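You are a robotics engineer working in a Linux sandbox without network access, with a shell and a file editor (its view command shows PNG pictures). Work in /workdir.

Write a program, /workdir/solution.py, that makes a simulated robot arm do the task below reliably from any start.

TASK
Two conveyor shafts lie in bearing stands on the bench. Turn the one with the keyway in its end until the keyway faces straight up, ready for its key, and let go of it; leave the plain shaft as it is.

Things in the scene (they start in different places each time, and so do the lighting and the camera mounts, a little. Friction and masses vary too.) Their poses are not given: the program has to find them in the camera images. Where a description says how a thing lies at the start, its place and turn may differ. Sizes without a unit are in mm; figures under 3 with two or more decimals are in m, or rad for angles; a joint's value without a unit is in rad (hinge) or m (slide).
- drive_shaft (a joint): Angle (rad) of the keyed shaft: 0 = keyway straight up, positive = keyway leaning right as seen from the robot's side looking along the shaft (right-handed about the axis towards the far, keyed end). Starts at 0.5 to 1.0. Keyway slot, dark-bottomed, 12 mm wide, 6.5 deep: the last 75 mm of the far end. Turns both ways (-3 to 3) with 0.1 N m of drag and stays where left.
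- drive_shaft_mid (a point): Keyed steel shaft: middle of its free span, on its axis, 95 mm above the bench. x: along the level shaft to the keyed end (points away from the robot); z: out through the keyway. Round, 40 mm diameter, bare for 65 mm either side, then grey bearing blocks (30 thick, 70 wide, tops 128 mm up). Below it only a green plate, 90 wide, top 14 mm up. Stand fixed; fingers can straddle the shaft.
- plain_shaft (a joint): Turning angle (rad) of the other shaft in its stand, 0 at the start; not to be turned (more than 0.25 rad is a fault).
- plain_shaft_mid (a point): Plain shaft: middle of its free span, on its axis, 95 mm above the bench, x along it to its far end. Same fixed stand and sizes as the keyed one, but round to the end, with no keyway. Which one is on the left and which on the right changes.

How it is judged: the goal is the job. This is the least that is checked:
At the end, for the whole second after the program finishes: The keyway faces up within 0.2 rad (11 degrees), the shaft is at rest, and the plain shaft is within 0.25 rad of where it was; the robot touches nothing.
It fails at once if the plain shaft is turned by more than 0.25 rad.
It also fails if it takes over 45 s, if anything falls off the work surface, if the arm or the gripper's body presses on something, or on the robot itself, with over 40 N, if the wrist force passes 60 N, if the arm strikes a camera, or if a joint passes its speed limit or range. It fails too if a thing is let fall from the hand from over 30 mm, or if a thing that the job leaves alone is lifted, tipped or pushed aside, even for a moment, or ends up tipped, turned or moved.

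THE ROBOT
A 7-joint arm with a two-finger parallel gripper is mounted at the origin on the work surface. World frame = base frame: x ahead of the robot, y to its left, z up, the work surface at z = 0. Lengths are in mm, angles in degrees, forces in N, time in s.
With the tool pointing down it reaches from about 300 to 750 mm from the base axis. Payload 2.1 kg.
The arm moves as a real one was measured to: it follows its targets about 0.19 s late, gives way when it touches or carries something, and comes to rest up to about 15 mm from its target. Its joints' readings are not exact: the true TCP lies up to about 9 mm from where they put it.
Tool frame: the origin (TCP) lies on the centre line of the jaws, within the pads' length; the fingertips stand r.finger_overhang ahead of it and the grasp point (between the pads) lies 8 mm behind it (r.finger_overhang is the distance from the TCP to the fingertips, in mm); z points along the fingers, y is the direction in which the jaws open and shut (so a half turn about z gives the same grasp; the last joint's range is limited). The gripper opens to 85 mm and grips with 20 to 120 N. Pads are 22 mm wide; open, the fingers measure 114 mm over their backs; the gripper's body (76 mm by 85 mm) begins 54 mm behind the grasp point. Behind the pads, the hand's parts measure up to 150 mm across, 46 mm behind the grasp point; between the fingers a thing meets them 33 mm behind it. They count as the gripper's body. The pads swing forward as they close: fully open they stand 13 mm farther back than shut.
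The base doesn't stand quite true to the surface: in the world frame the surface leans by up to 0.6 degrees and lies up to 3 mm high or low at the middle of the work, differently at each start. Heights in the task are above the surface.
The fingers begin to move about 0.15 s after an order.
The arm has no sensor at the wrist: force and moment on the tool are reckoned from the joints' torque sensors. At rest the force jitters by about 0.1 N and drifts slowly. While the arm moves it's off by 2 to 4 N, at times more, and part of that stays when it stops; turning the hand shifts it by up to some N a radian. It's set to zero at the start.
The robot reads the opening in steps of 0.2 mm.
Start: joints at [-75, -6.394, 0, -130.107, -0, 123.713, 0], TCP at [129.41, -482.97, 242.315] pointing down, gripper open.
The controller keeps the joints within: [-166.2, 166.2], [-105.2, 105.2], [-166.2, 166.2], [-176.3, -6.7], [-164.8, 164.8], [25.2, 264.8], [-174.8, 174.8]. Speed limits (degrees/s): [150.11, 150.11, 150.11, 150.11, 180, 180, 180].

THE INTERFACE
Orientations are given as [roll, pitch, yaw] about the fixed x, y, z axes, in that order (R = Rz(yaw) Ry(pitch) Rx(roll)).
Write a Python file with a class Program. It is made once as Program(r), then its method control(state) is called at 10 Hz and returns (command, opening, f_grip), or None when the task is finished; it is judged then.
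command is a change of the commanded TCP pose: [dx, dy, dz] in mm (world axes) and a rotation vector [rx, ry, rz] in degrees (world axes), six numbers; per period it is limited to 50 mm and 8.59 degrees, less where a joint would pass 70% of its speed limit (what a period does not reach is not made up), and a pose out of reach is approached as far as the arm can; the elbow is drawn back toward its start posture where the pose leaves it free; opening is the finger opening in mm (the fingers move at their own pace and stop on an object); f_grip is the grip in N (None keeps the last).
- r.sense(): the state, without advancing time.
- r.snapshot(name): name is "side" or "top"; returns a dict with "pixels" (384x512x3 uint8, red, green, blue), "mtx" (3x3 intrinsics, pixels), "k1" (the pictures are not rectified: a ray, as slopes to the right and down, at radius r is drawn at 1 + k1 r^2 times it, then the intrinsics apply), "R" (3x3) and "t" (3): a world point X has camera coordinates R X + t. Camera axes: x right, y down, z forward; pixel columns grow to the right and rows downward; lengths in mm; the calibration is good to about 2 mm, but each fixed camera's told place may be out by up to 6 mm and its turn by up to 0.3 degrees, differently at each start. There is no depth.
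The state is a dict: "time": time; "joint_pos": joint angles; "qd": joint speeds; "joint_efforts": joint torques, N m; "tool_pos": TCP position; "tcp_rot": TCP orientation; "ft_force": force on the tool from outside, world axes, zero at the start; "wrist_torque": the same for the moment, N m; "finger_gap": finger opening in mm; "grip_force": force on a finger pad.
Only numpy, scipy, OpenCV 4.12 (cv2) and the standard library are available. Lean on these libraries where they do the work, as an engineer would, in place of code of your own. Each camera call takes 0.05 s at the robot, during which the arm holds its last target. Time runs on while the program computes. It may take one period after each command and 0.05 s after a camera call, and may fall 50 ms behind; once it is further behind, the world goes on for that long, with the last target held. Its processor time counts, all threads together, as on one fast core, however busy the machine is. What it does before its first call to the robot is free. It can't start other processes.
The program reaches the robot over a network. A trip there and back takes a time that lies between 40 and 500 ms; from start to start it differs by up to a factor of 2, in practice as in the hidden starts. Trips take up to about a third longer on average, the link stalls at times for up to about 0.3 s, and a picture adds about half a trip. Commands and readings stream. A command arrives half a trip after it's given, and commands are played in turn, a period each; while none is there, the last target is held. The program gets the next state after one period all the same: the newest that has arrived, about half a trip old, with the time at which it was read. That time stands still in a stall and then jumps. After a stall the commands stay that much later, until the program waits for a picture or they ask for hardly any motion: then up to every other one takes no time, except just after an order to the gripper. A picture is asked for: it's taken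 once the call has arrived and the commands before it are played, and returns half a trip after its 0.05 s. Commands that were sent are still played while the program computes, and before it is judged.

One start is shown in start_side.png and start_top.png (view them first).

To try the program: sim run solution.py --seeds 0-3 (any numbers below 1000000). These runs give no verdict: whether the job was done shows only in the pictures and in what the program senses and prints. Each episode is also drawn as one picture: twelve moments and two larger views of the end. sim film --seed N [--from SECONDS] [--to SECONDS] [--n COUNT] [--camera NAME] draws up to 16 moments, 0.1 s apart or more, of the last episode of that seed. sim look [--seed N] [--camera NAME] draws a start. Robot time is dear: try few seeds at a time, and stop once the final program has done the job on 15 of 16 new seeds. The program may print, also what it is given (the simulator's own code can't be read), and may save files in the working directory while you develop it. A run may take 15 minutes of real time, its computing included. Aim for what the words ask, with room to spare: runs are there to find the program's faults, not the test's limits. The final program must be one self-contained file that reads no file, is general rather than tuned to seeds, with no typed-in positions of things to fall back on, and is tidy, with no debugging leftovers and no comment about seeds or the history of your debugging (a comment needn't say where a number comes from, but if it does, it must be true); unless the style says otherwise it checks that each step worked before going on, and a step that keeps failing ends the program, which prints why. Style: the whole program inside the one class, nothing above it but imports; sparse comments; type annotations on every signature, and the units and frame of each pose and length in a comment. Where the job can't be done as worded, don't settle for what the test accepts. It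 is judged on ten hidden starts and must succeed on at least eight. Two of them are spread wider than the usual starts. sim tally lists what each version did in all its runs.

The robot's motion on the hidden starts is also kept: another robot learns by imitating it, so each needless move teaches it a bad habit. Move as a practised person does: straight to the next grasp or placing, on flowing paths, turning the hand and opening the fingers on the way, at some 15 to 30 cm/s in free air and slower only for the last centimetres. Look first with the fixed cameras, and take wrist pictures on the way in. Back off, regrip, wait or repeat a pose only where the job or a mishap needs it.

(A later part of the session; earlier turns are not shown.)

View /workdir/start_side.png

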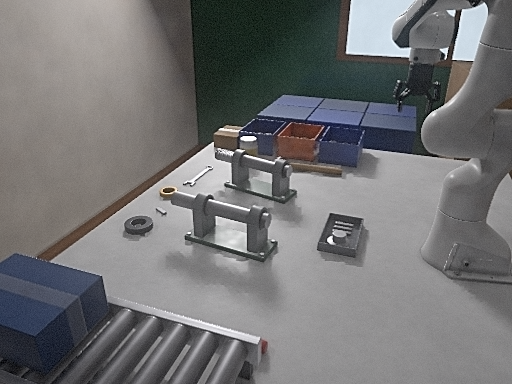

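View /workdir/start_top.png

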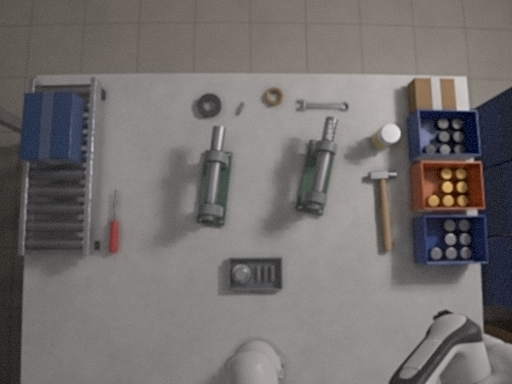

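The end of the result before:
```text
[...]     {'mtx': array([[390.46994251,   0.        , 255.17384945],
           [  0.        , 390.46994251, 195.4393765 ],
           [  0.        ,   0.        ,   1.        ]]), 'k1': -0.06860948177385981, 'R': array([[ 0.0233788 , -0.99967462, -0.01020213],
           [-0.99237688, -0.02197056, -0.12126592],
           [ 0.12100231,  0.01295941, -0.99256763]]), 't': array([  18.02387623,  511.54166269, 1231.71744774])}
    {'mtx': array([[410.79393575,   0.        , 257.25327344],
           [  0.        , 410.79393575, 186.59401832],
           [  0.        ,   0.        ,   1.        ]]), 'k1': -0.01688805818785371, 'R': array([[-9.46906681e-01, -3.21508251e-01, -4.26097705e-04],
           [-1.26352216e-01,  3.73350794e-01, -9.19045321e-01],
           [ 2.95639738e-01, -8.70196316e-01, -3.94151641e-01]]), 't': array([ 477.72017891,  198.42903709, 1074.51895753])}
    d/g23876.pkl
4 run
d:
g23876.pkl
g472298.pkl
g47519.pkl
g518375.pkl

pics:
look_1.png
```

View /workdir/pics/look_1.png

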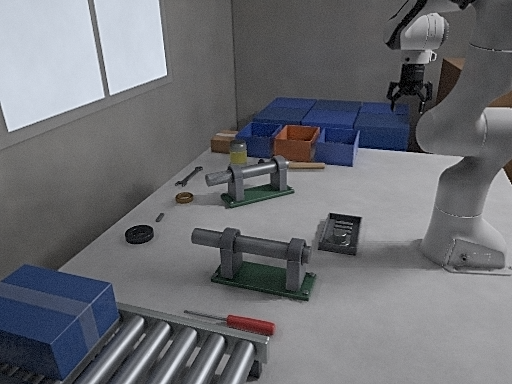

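```bash
cd /workdir; mkdir -p L; time (for s in $(seq 0 39); do for c in top side; do sim look --seed $s --camera $c | sed 's/picture: //' | xargs -I{} cp {} L/${c}_$s.png; done; done); python3 -c "
import cv2,numpy as np
ims=[cv2.imread(f'L/top_{s}.png') for s in range(20)];print(ims[0].shape)
ims=[i[90:260,150:370] for i in ims]
cv2.imwrite('z.png',cv2.resize(np.vstack([np.hstack(ims[i:i+4]) for i in range(0,20,4)]),None,fx=2,fy=2,interpolation=cv2.INTER_CUBIC))"
```

View /workdir/z.png

```text
(384, 512, 3)

real	1m35.737s
user	0m2.492s
sys	0m0.787s
```

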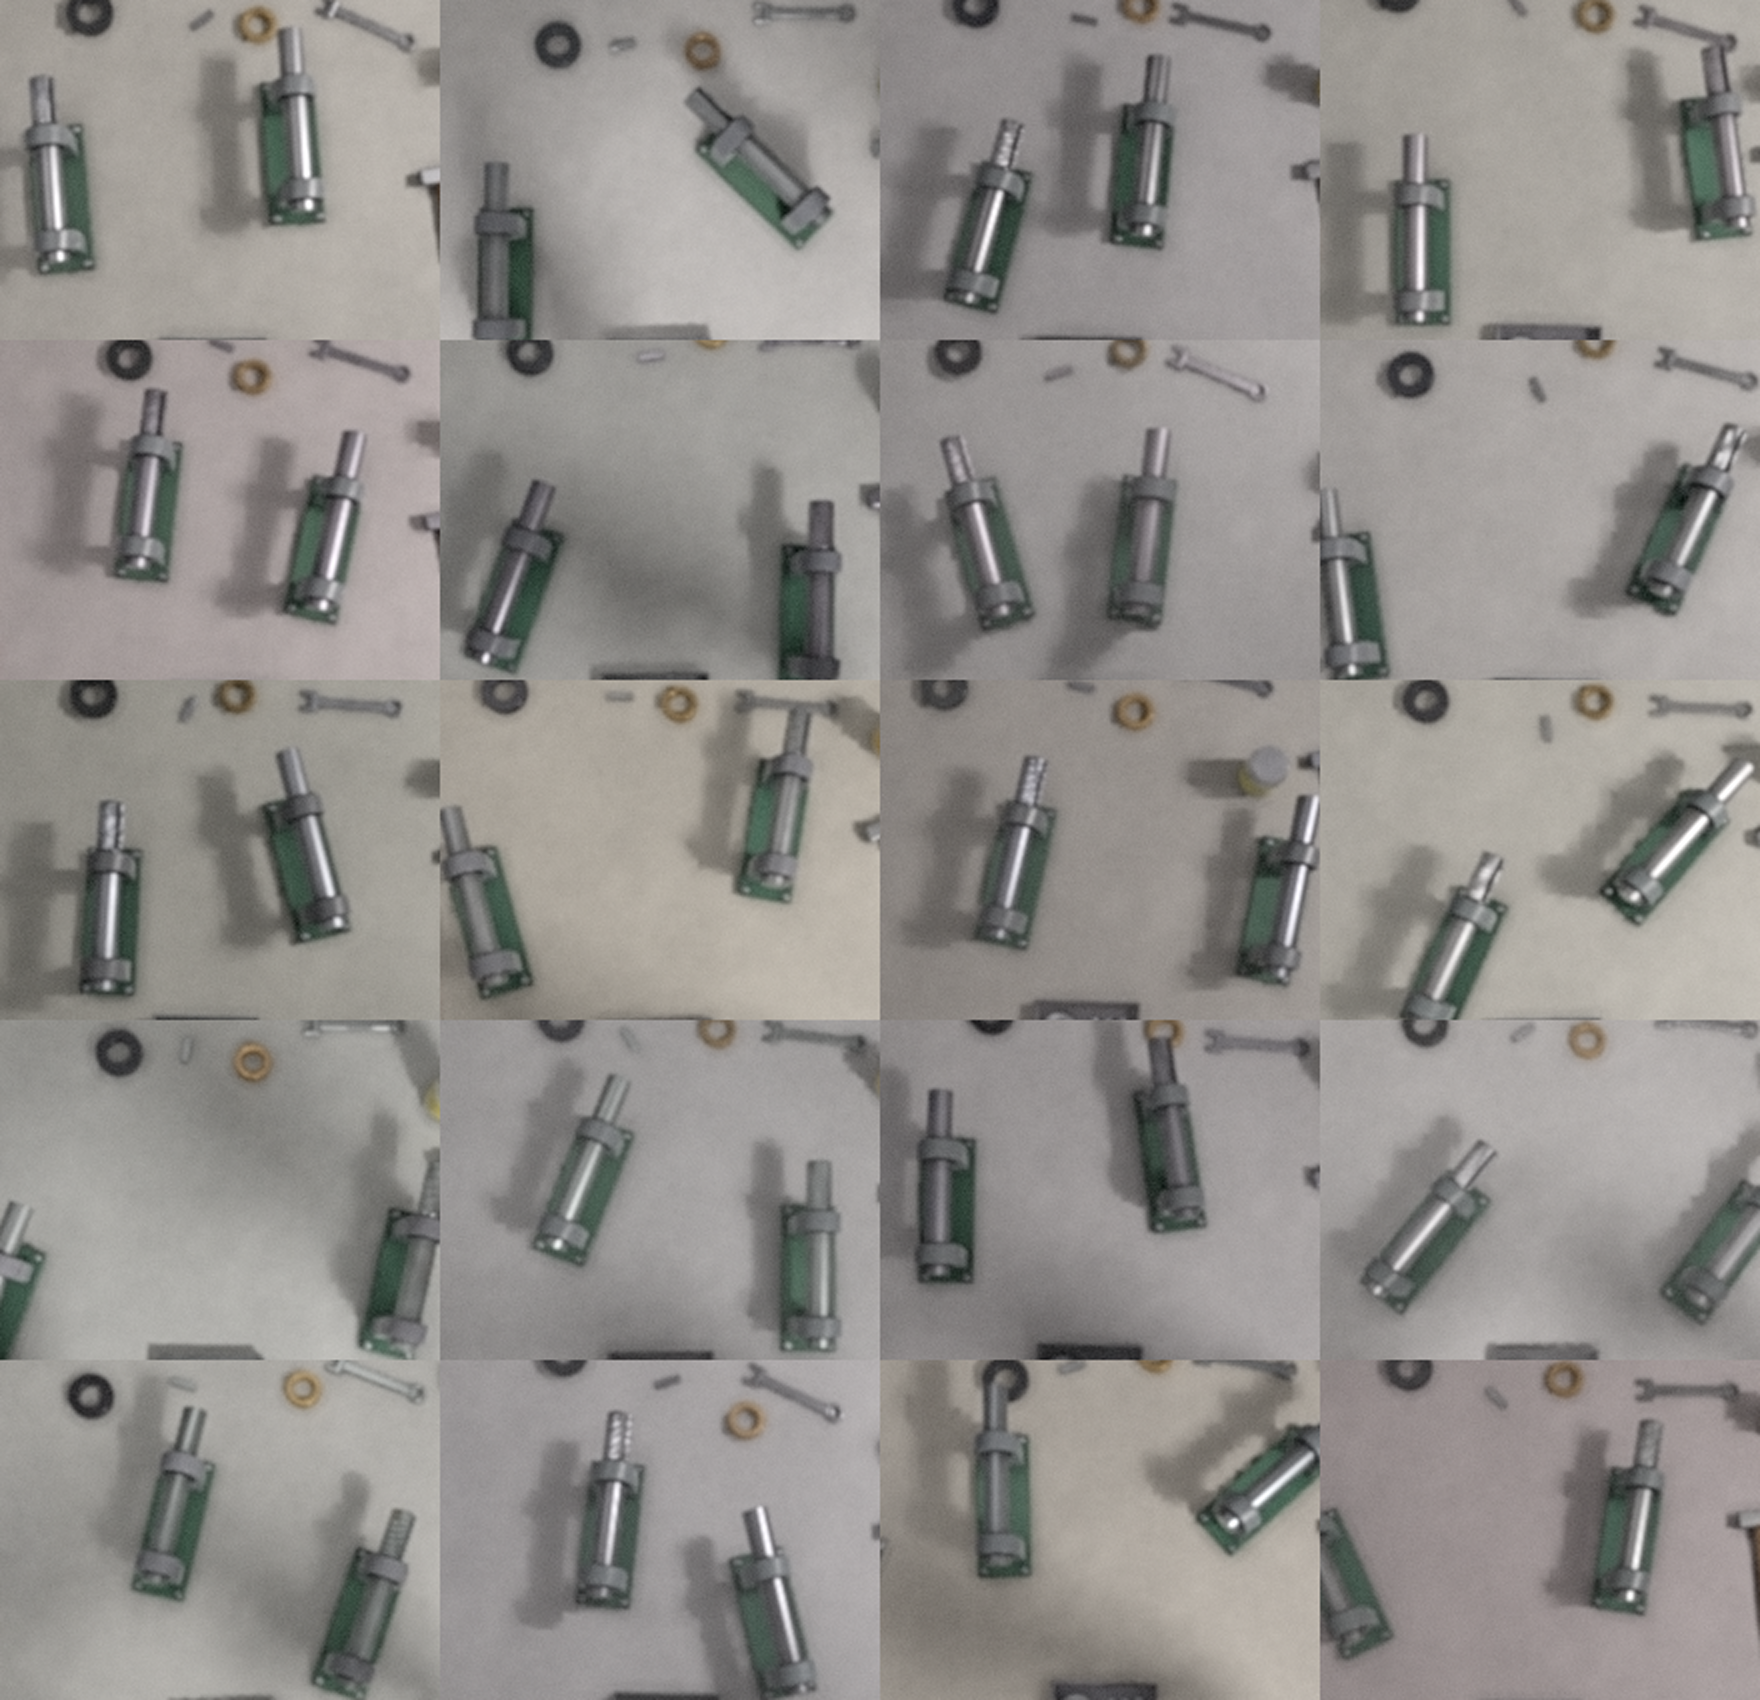

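```bash
cd /workdir; mv d/g518375.pkl d/s0.pkl; mv d/g472298.pkl d/s1.pkl; mv d/g47519.pkl d/s2.pkl; mv d/g23876.pkl d/s3.pkl
python3 -c "
import cv2,numpy as np,pickle
o=[]
for s in range(4):
    d=pickle.load(open(f'd/s{s}.pkl','rb'))
    T=np.array([x['pixels'] for x in d['top']],float);S=np.array([x['pixels'] for x in d['side']],float)
    L=cv2.imread(f'L/top_{s}.png')[...,::-1]
    print(T.std(0,ddof=1).mean(),T.mean(3).std(0,ddof=1).mean(),S.std(0,ddof=1).mean(),T.mean((1,2,3)),np.abs(L-T).mean((1,2,3)), -d['top'][0]['R'].T@d['top'][0]['t'],-d['side'][0]['R'].T@d['side'][0]['t'])
    o.append(np.hstack([T.mean(0)[100:275,150:380],S.mean(0)[130:305,130:340]]))
cv2.imwrite('z.png',cv2.resize(np.vstack(o[:2])[...,::-1],None,fx=4.5,fy=4.5,interpolation=cv2.INTER_CUBIC))
cv2.imwrite('z2.png',cv2.resize(np.vstack(o[2:])[...,::-1],None,fx=4.5,fy=4.5,interpolation=cv2.INTER_CUBIC))"
```

View /workdir/z.png

View /workdir/z2.png

```text
1.962070804581591 1.9501944182475686 2.550129948010278 [133.30351596 133.30930074 133.30089654] [2.48699103 2.47487217 2.47548421] [ 3.64216195e+02 -7.66486409e-01  1.26396255e+03] [186.34508121 989.0269696  616.50655148]
2.075039750352241 2.0630721753878336 2.54072861578564 [127.9833764  127.98624166 127.99009535] [2.61495294 2.61816067 2.62041728] [ 357.11971642   17.54475955 1283.58900941] [ 190.97261437 1007.1139693   624.76949604]
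2.3940421321586345 2.3833932588960844 2.4944220793779803 [107.9603831  107.96183607 107.9552731 ] [3.02605184 3.03349304 3.02806939] [ 355.65651703   24.86529755 1286.92651154] [ 180.94508694 1006.21353462  650.23303374]
2.0929129070999277 2.0811010021703136 2.7159815807510457 [124.83730401 124.83335876 124.83453539] [2.63680352 2.63897196 2.64081319] [ 358.18008055   13.29453971 1284.77931527] [ 159.75787454 1014.54977946  606.0922444 ]
[ WARN:0@0.224] global loadsave.cpp:1063 imwrite_ Unsupported depth image for selected encoder is fallbacked to CV_8U.
```

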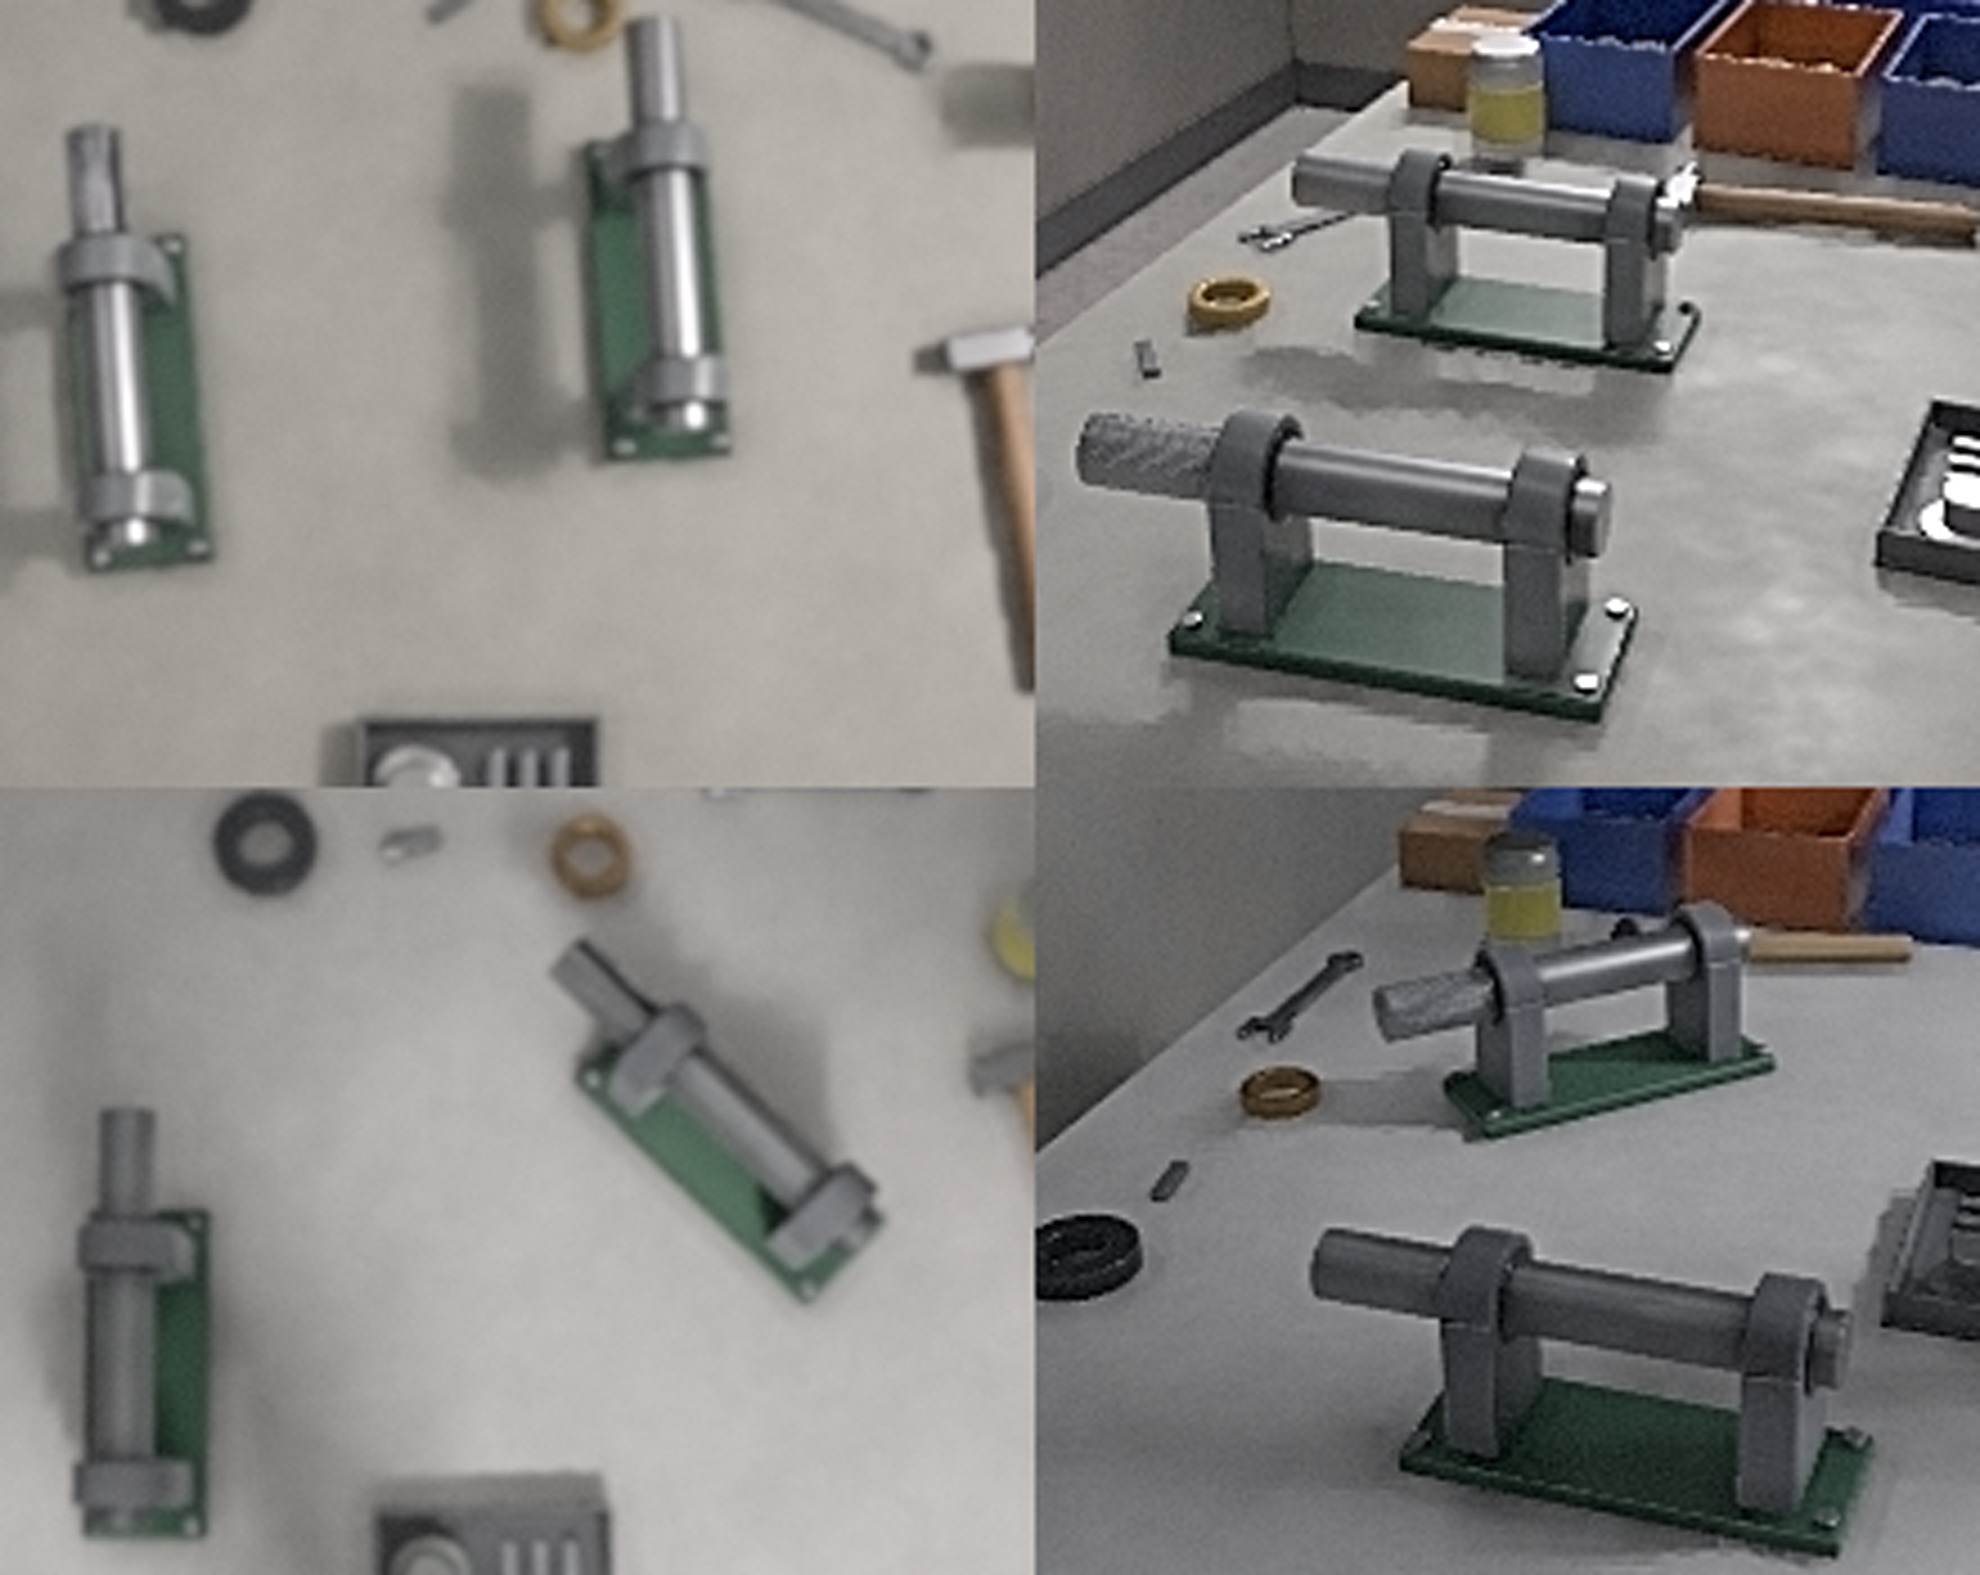

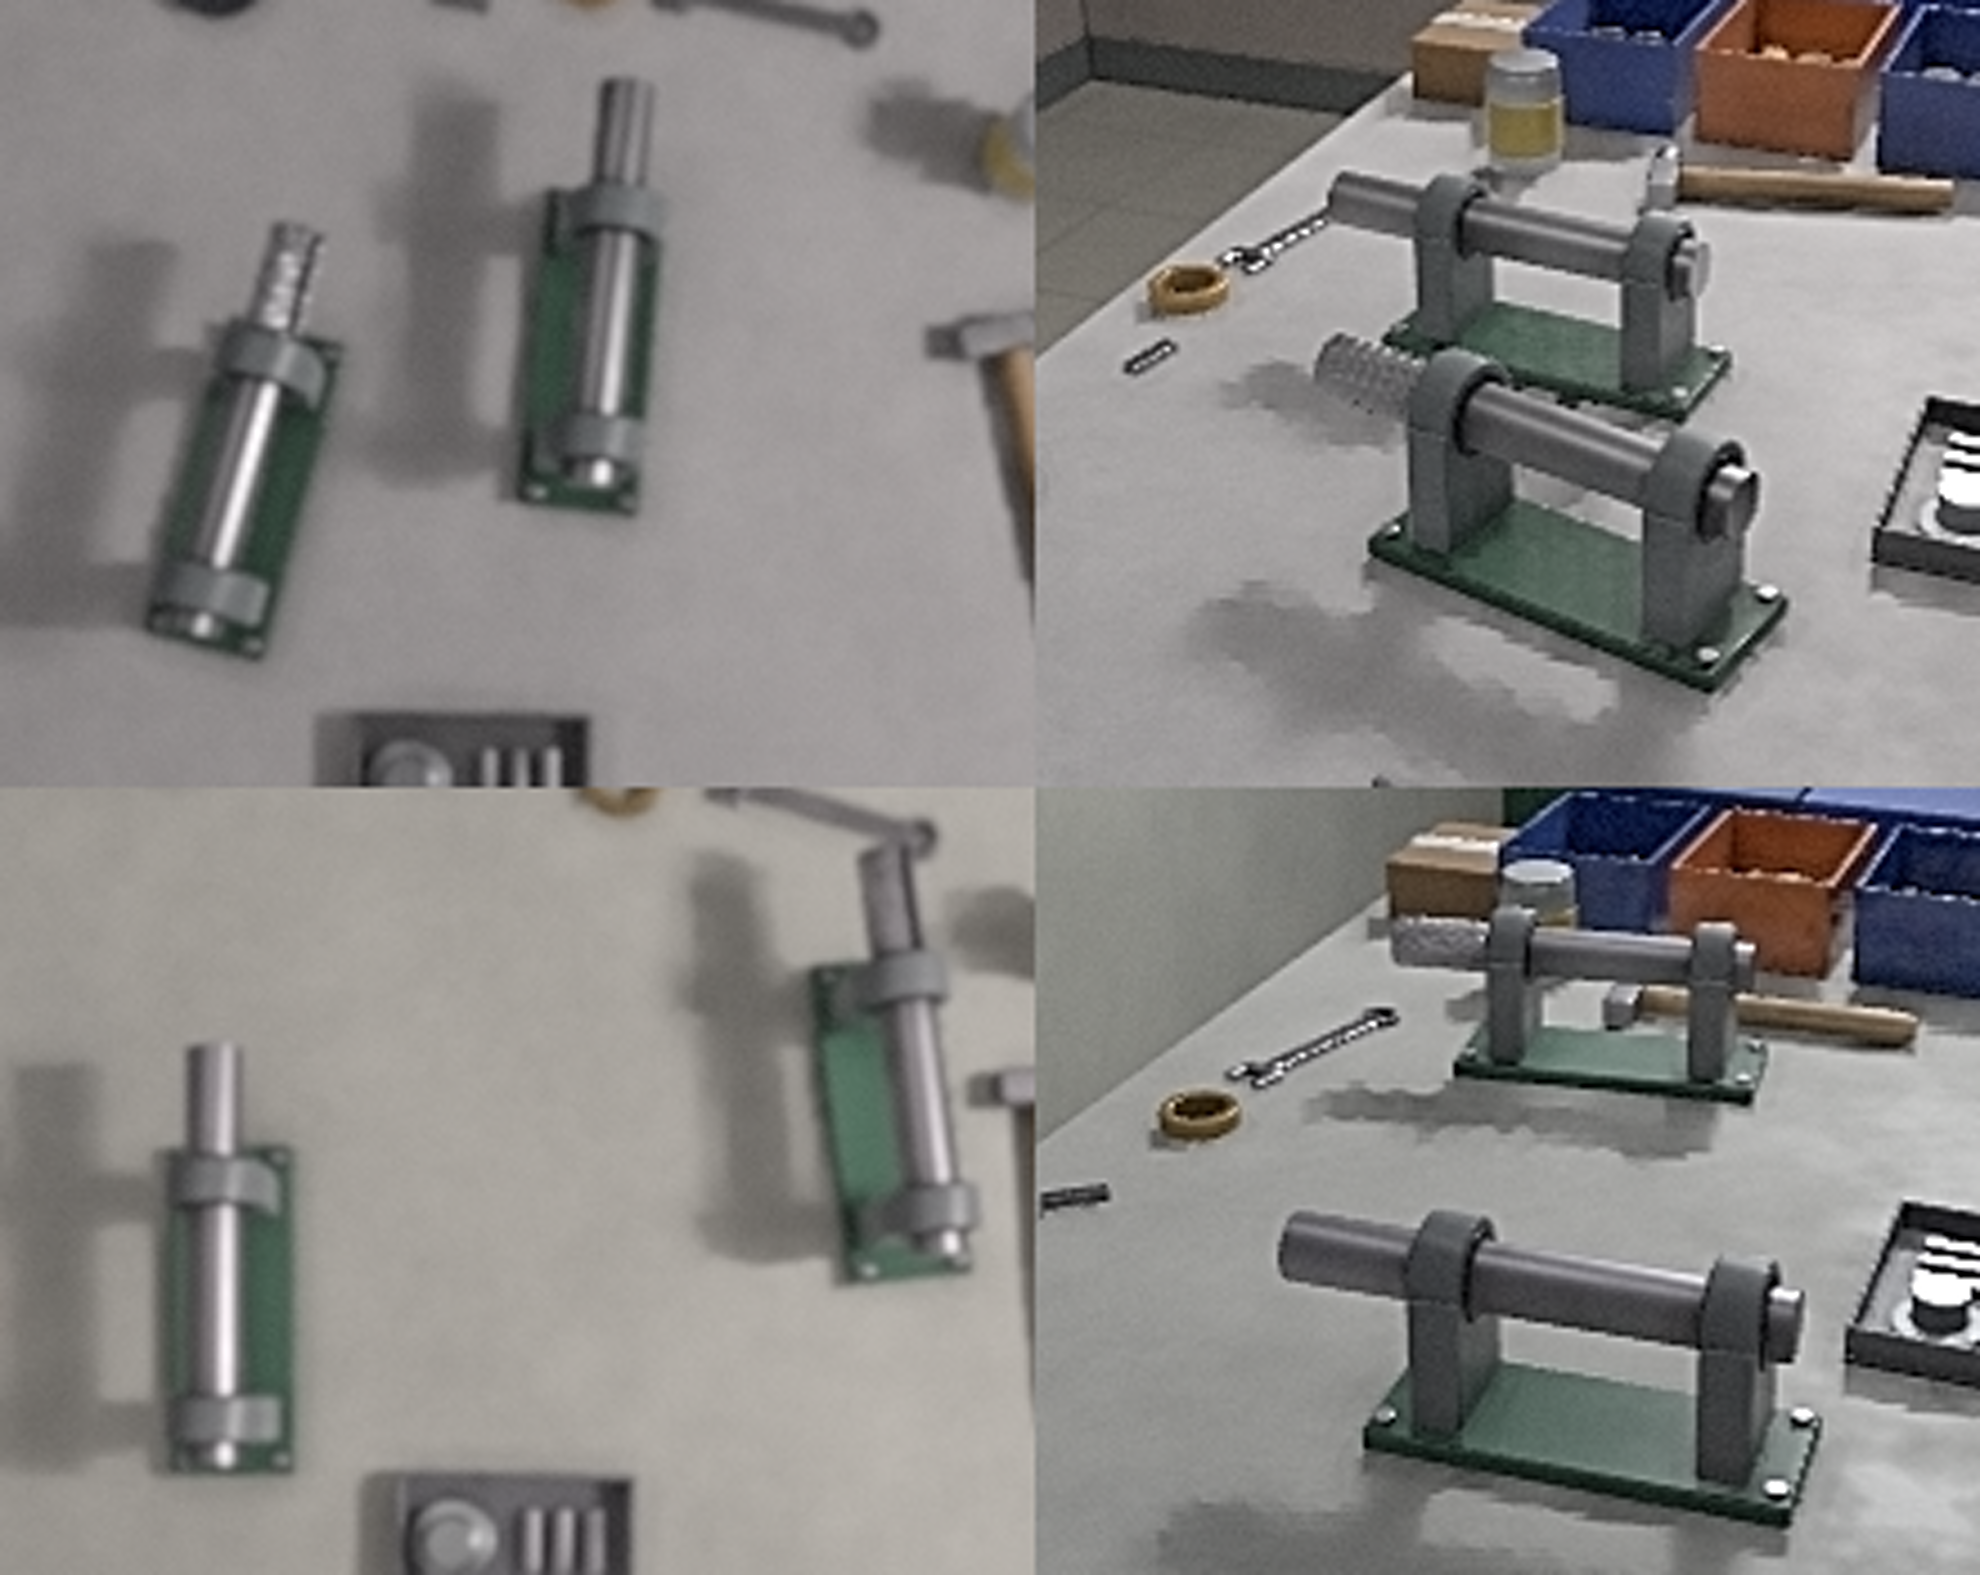

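```bash
cd /workdir; cat > vis.py <<'E'
import cv2, numpy as np
from scipy import ndimage, optimize
from scipy.spatial.transform import Rotation
class V:
    R=20.; H=95.; TIP=170.; TAIL=-110.; PL=120.
    def project(s,cam,P):
        c=P@cam['R'].T+cam['t']; ray=c[...,:2]/c[...,2:]
        ray=ray*(1+cam['k1']*(ray**2).sum(-1,keepdims=True))
        return ray*np.diag(cam['mtx'])[:2]+cam['mtx'][:2,2]
    def world(s,pose,P):
        c,n=np.cos(pose[3]),np.sin(pose[3])
        return P@np.array([[c,n,0],[-n,c,0],[0,0,1]])+pose[:3]
    def eye(s,cam,pose):
        return Rotation.from_euler('z',-pose[3]).apply(-cam['R'].T@cam['t']-pose[:3])
    def sample(s,img,uv):
        return ndimage.map_coordinates(img,[uv[...,1],uv[...,0]],order=1,mode='nearest')
    def hidden(s,P,eye):
        d=eye-P; d/=np.linalg.norm(d,axis=1,keepdims=True)
        x,y,z=np.moveaxis(P[:,None]+d[:,None]*np.arange(3,170,4.)[:,None],-1,0)
        r=np.hypot(y,z)
        shaft=(r<s.R-.5)&(x>s.TAIL)&(x<s.TIP)
        block=(abs(abs(x)-80)<14.7)&((r<32.5)|((abs(y)<34.7)&(z<0)))
        plate=(abs(x)<s.PL)&(abs(y)<45)&(z<-81)
        return (shaft|block|plate).any(1)
    def edges(s,eye):
        t=np.linspace(0,1,8)[:,None]; C=[]
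        def line(a,b):
            a,b=np.array(a,float),np.array(b,float); n=max(1,round(np.linalg.norm(b-a)/35))
            for i in range(n): C.append(a+(b-a)*(i+.1+.8*t)/n)
        view=np.arctan2(eye[1],eye[2])
        def rim(x,r,a): return np.stack([x+0*a,r*np.sin(a),r*np.cos(a)],-1)
        for k in(-1,1):
            a=view+k*np.pi/2
            for x0,x1,r in((-65,65,20),(95,s.TIP,20),(-95,-65,33),(65,95,33)):
                line(rim(x0,r,a),rim(x1,r,a))
            z=-95 if k*eye[1]>45 else -81
            line((-s.PL,45*k,z),(s.PL,45*k,z))
            z=-95 if k*eye[0]>s.PL else -81
            line((k*s.PL,-45,z),(k*s.PL,45,z))
            for x in(-95,-65,65,95):
                if eye[2]<.7*np.linalg.norm(eye): line((x,35*k,-81),(x,35*k,0))
                C.append(rim(x,33,k*t[:,0]*1.3))
        C.append(rim(s.TIP,20,view+(2*t[:,0]-1)+(np.pi if eye[0]>s.TIP else 0)))
        C=np.array(C); ok=~s.hidden(C.reshape(-1,3),eye).reshape(C.shape[:2])
        keep=ok.sum(1)>3
        return C[keep],ok[keep]
    def coarse(s,cam):
        step=4.
        gx,gy=np.meshgrid(np.arange(200,900,step),np.arange(-480,480,step),indexing='ij')
        G=np.stack([gx,gy,0*gx+14],-1)
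        rgb=cv2.GaussianBlur(cam['pixels'],(0,0),.7); uv=s.project(cam,G)
        rgb=rgb/[np.median(s.sample(rgb[...,i],uv[::4,::4])) for i in range(3)]
        green=(rgb[...,1]-np.maximum(rgb[...,0],rgb[...,2]))/(rgb[...,1]+.1)
        green=np.clip((green-.03)/.08,0,1)
        m=s.sample(green,uv)>.5
        lab,n=ndimage.label(ndimage.binary_dilation(m,iterations=6)); lab=lab*m
        size=np.bincount(lab.ravel())[1:]; out=[]
        px,py=np.meshgrid(np.arange(-140,141,7.),np.arange(-62,63,4.)); P=np.stack([px.ravel(),py.ravel(),0*px.ravel()-81],-1)
        for i in np.argsort(-size)[:2]:
            xy=G[lab==i+1][:,:2].astype(np.float32)
            c,(w,h),a=cv2.minAreaRect(xy); yaw=np.radians((a+(90 if h>w else 0)+90)%180-90)
            pose=np.array([*c,95,yaw])
            w=np.where((abs(P[:,0])<s.PL)&(abs(P[:,1])<45)&~s.hidden(P,s.eye(cam,pose)),1.,-1.)
            f=lambda d:-w@s.sample(green,s.project(cam,s.world(s.shift(pose,d),P)))
            d=min(([a,b,0] for a in(-30,-15,0,15,30) for b in range(-32,33,8)),key=f)
            out.append(s.shift(pose,s.descend(f,d,5,.5)))
        return out
    def shift(s,pose,d):
        return np.r_[s.world(pose,np.array([d[0],d[1],0.])),pose[3]+d[2]/100]
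    def descend(s,f,d,size,tol):
        d=np.array(d,float)
        return optimize.minimize(f,d,method='Nelder-Mead',options=dict(initial_simplex=np.vstack([d,d+size*np.eye(len(d))]),xatol=tol,fatol=np.inf)).x
    def scorer(s,cam,pose,sig):
        C,ok=s.edges(s.eye(cam,pose))
        g=cam['pixels'].mean(2)
        gu=ndimage.gaussian_filter(g,sig,order=(0,1));gv=ndimage.gaussian_filter(g,sig,order=(1,0))
        T=np.gradient(s.project(cam,s.world(pose,C)),axis=1); T*=ok[...,None]/np.linalg.norm(T,axis=2,keepdims=True)
        def score(p,off=0):
            uv=s.project(cam,s.world(p,C))+off
            return np.sqrt(1+abs((s.sample(gu,uv)*T[...,1]-s.sample(gv,uv)*T[...,0]).mean(1))).mean()
        return score
    def refine(s,cam,pose):
        for sig in(1.3,.7):
            sc=s.scorer(cam,pose,sig)
            pose=s.shift(pose,s.descend(lambda d:-sc(s.shift(pose,d)),[0,0,0],2,.05))
        return pose,sc(pose)
    def align(s,cam,pose,rng=6):
        sc=s.scorer(cam,pose,1.)
        g=range(-rng,rng+1,2)
        d=min(([a,b] for a in g for b in g),key=lambda d:-sc(pose,np.array(d)))
        d=s.descend(lambda d:-sc(pose,d),d,1,.05)
        return d,sc(pose,d)
E
cat > t1.py <<'E'
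from vis import *; import pickle,time
v=V()
def load(s):
    d=pickle.load(open(f'd/s{s}.pkl','rb'))
    return [dict(d[c][0],pixels=np.mean([x['pixels'] for x in d[c]],0).astype(np.float32)) for c in('top','side')]
def draw(cam,p,off=0,K=6,h=55):
    c=(v.project(cam,v.world(p,np.array([25,0,-35.])))+off).astype(int)
    im=cv2.resize(cam['pixels'][c[1]-h:c[1]+h,c[0]-h:c[0]+h,::-1],None,fx=K,fy=K,interpolation=cv2.INTER_CUBIC).clip(0,255).astype(np.uint8)
    C,ok=v.edges(v.eye(cam,p))
    for q in (v.project(cam,v.world(p,C[ok]))+off-c+h+.5)*K-.5: cv2.circle(im,tuple(int(round(x)) for x in q),1,(0,0,255),-1)
    return im
if __name__=='__main__':
  rows=[]
  for s in range(4):
    top,side=load(s);t=time.time()
    for p0 in v.coarse(top):
        p,sc=v.refine(top,p0); off,s2=v.align(side,p); print(s,p0.round(2),p.round(3),sc,off,s2,time.time()-t)
        rows.append(np.vstack([draw(top,p),draw(side,p,off)]))
  cv2.imwrite('z.png',np.hstack([rows[0],rows[2],rows[3]]))
E
python3 t1.py
```

View /workdir/z.png

```text
0 [ 6.3895e+02 -1.2874e+02  9.5000e+01  5.0000e-02] [ 6.36819e+02 -1.27831e+02  9.50000e+01  5.40000e-02] 3.847551786926705 [2.26659012 1.30265045] 4.821534811012211 0.12311410903930664
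0 [5.6336e+02 2.4568e+02 9.5000e+01 1.0000e-01] [5.60919e+02 2.49721e+02 9.50000e+01 9.50000e-02] 3.5747147812452362 [3.70747375 0.23706818] 3.9932569164989666 0.25169897079467773
1 [ 583.26 -168.63   95.      0.77] [ 582.376 -170.303   95.       0.776] 3.7485618860123893 [ 0.04369926 -0.59067631] 4.0641746349847905 0.12771272659301758
1 [ 4.3009e+02  2.5820e+02  9.5000e+01 -2.0000e-02] [ 4.28009e+02  2.57295e+02  9.50000e+01 -8.00000e-03] 3.6605937486661966 [-0.05081177 -1.29156494] 3.9099730379408846 0.20505261421203613
2 [ 6.0601e+02 -8.4210e+01  9.5000e+01 -9.0000e-02] [ 6.04078e+02 -8.21830e+01  9.50000e+01 -1.10000e-01] 3.5887161950815702 [-0.41899872  1.87916565] 4.463145133522624 0.0840599536895752
2 [ 4.9926e+02  1.6733e+02  9.5000e+01 -2.3000e-01] [ 4.97184e+02  1.71699e+02  9.50000e+01 -2.31000e-01] 3.6800775833954877 [0.25016785 0.59062958] 4.018819099441198 0.14000415802001953
3 [ 5.9857e+02 -2.7105e+02  9.5000e+01  1.2000e-01] [ 5.95477e+02 -2.67630e+02  9.50000e+01  9.40000e-02] 3.728753042663219 [ 0.65782166 -1.17434692] 4.617172642645148 0.07890605926513672
3 [4.4680e+02 2.0591e+02 9.5000e+01 4.0000e-02] [4.44921e+02 2.10037e+02 9.50000e+01 4.30000e-02] 3.6040655712147904 [ 1.05398941 -0.1125412 ] 4.262531806610638 0.13741779327392578
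```

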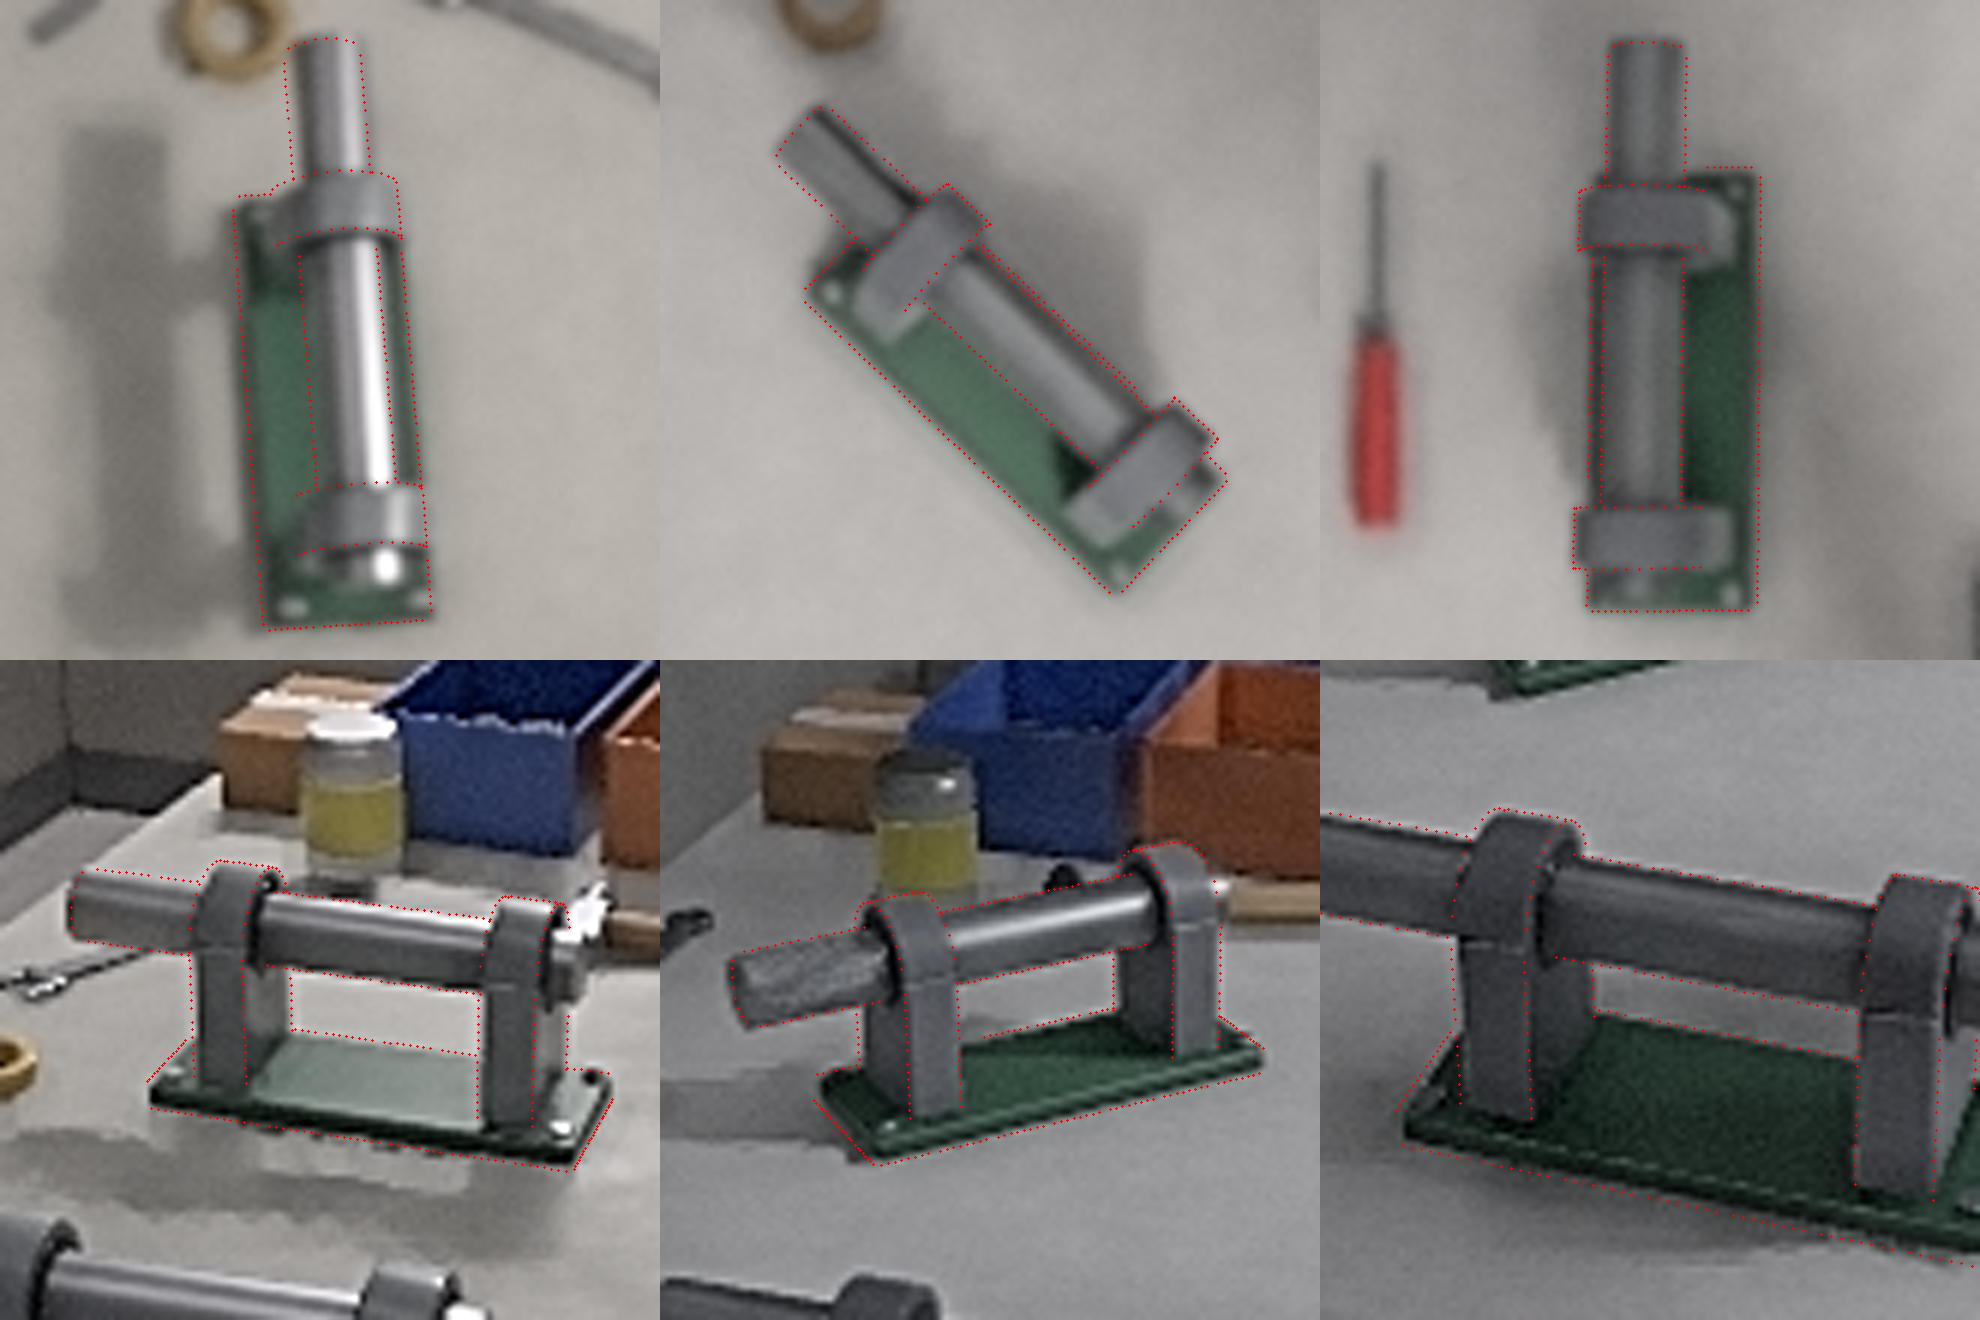

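```bash
cd /workdir; cat > t2.py <<'E'
from t1 import *
D=[load(s) for s in range(4)]; P=[v.coarse(d[0]) for d in D]
for a,vals in(('PL',[113,114,115,116,117,118,120]),('TIP',[166,168,170,172,174])):
  res=[]
  for x in vals:
    setattr(v,a,x); S=[]
    for (top,side),ps in zip(D,P):
        for p0 in ps:
            p,sc=v.refine(top,p0); S.append((sc,v.align(side,p)[1]))
    print(a,x,np.mean(S,0)); res.append(np.sum(S))
  setattr(v,a,vals[np.argmax(res)])
E
python3 t2.py; for s in $(seq 40 79); do for c in top side; do sim look --seed $s --camera $c | sed 's/picture: //' | xargs -I{} mv {} L/${c}_$s.png; done; done
```

```text
PL 113 [3.47140689 4.10815079]
PL 114 [3.52162753 4.15754041]
PL 115 [3.54459953 4.19492251]
PL 116 [3.58032683 4.22546441]
PL 117 [3.61494221 4.25055078]
PL 118 [3.63633661 4.27841507]
PL 120 [3.67912932 4.26882601]
TIP 166 [3.63994262 4.23788889]
TIP 168 [3.66023001 4.24806959]
TIP 170 [3.67912932 4.26882601]
TIP 172 [3.69095669 4.29243934]
TIP 174 [3.69335137 4.30318065]
```

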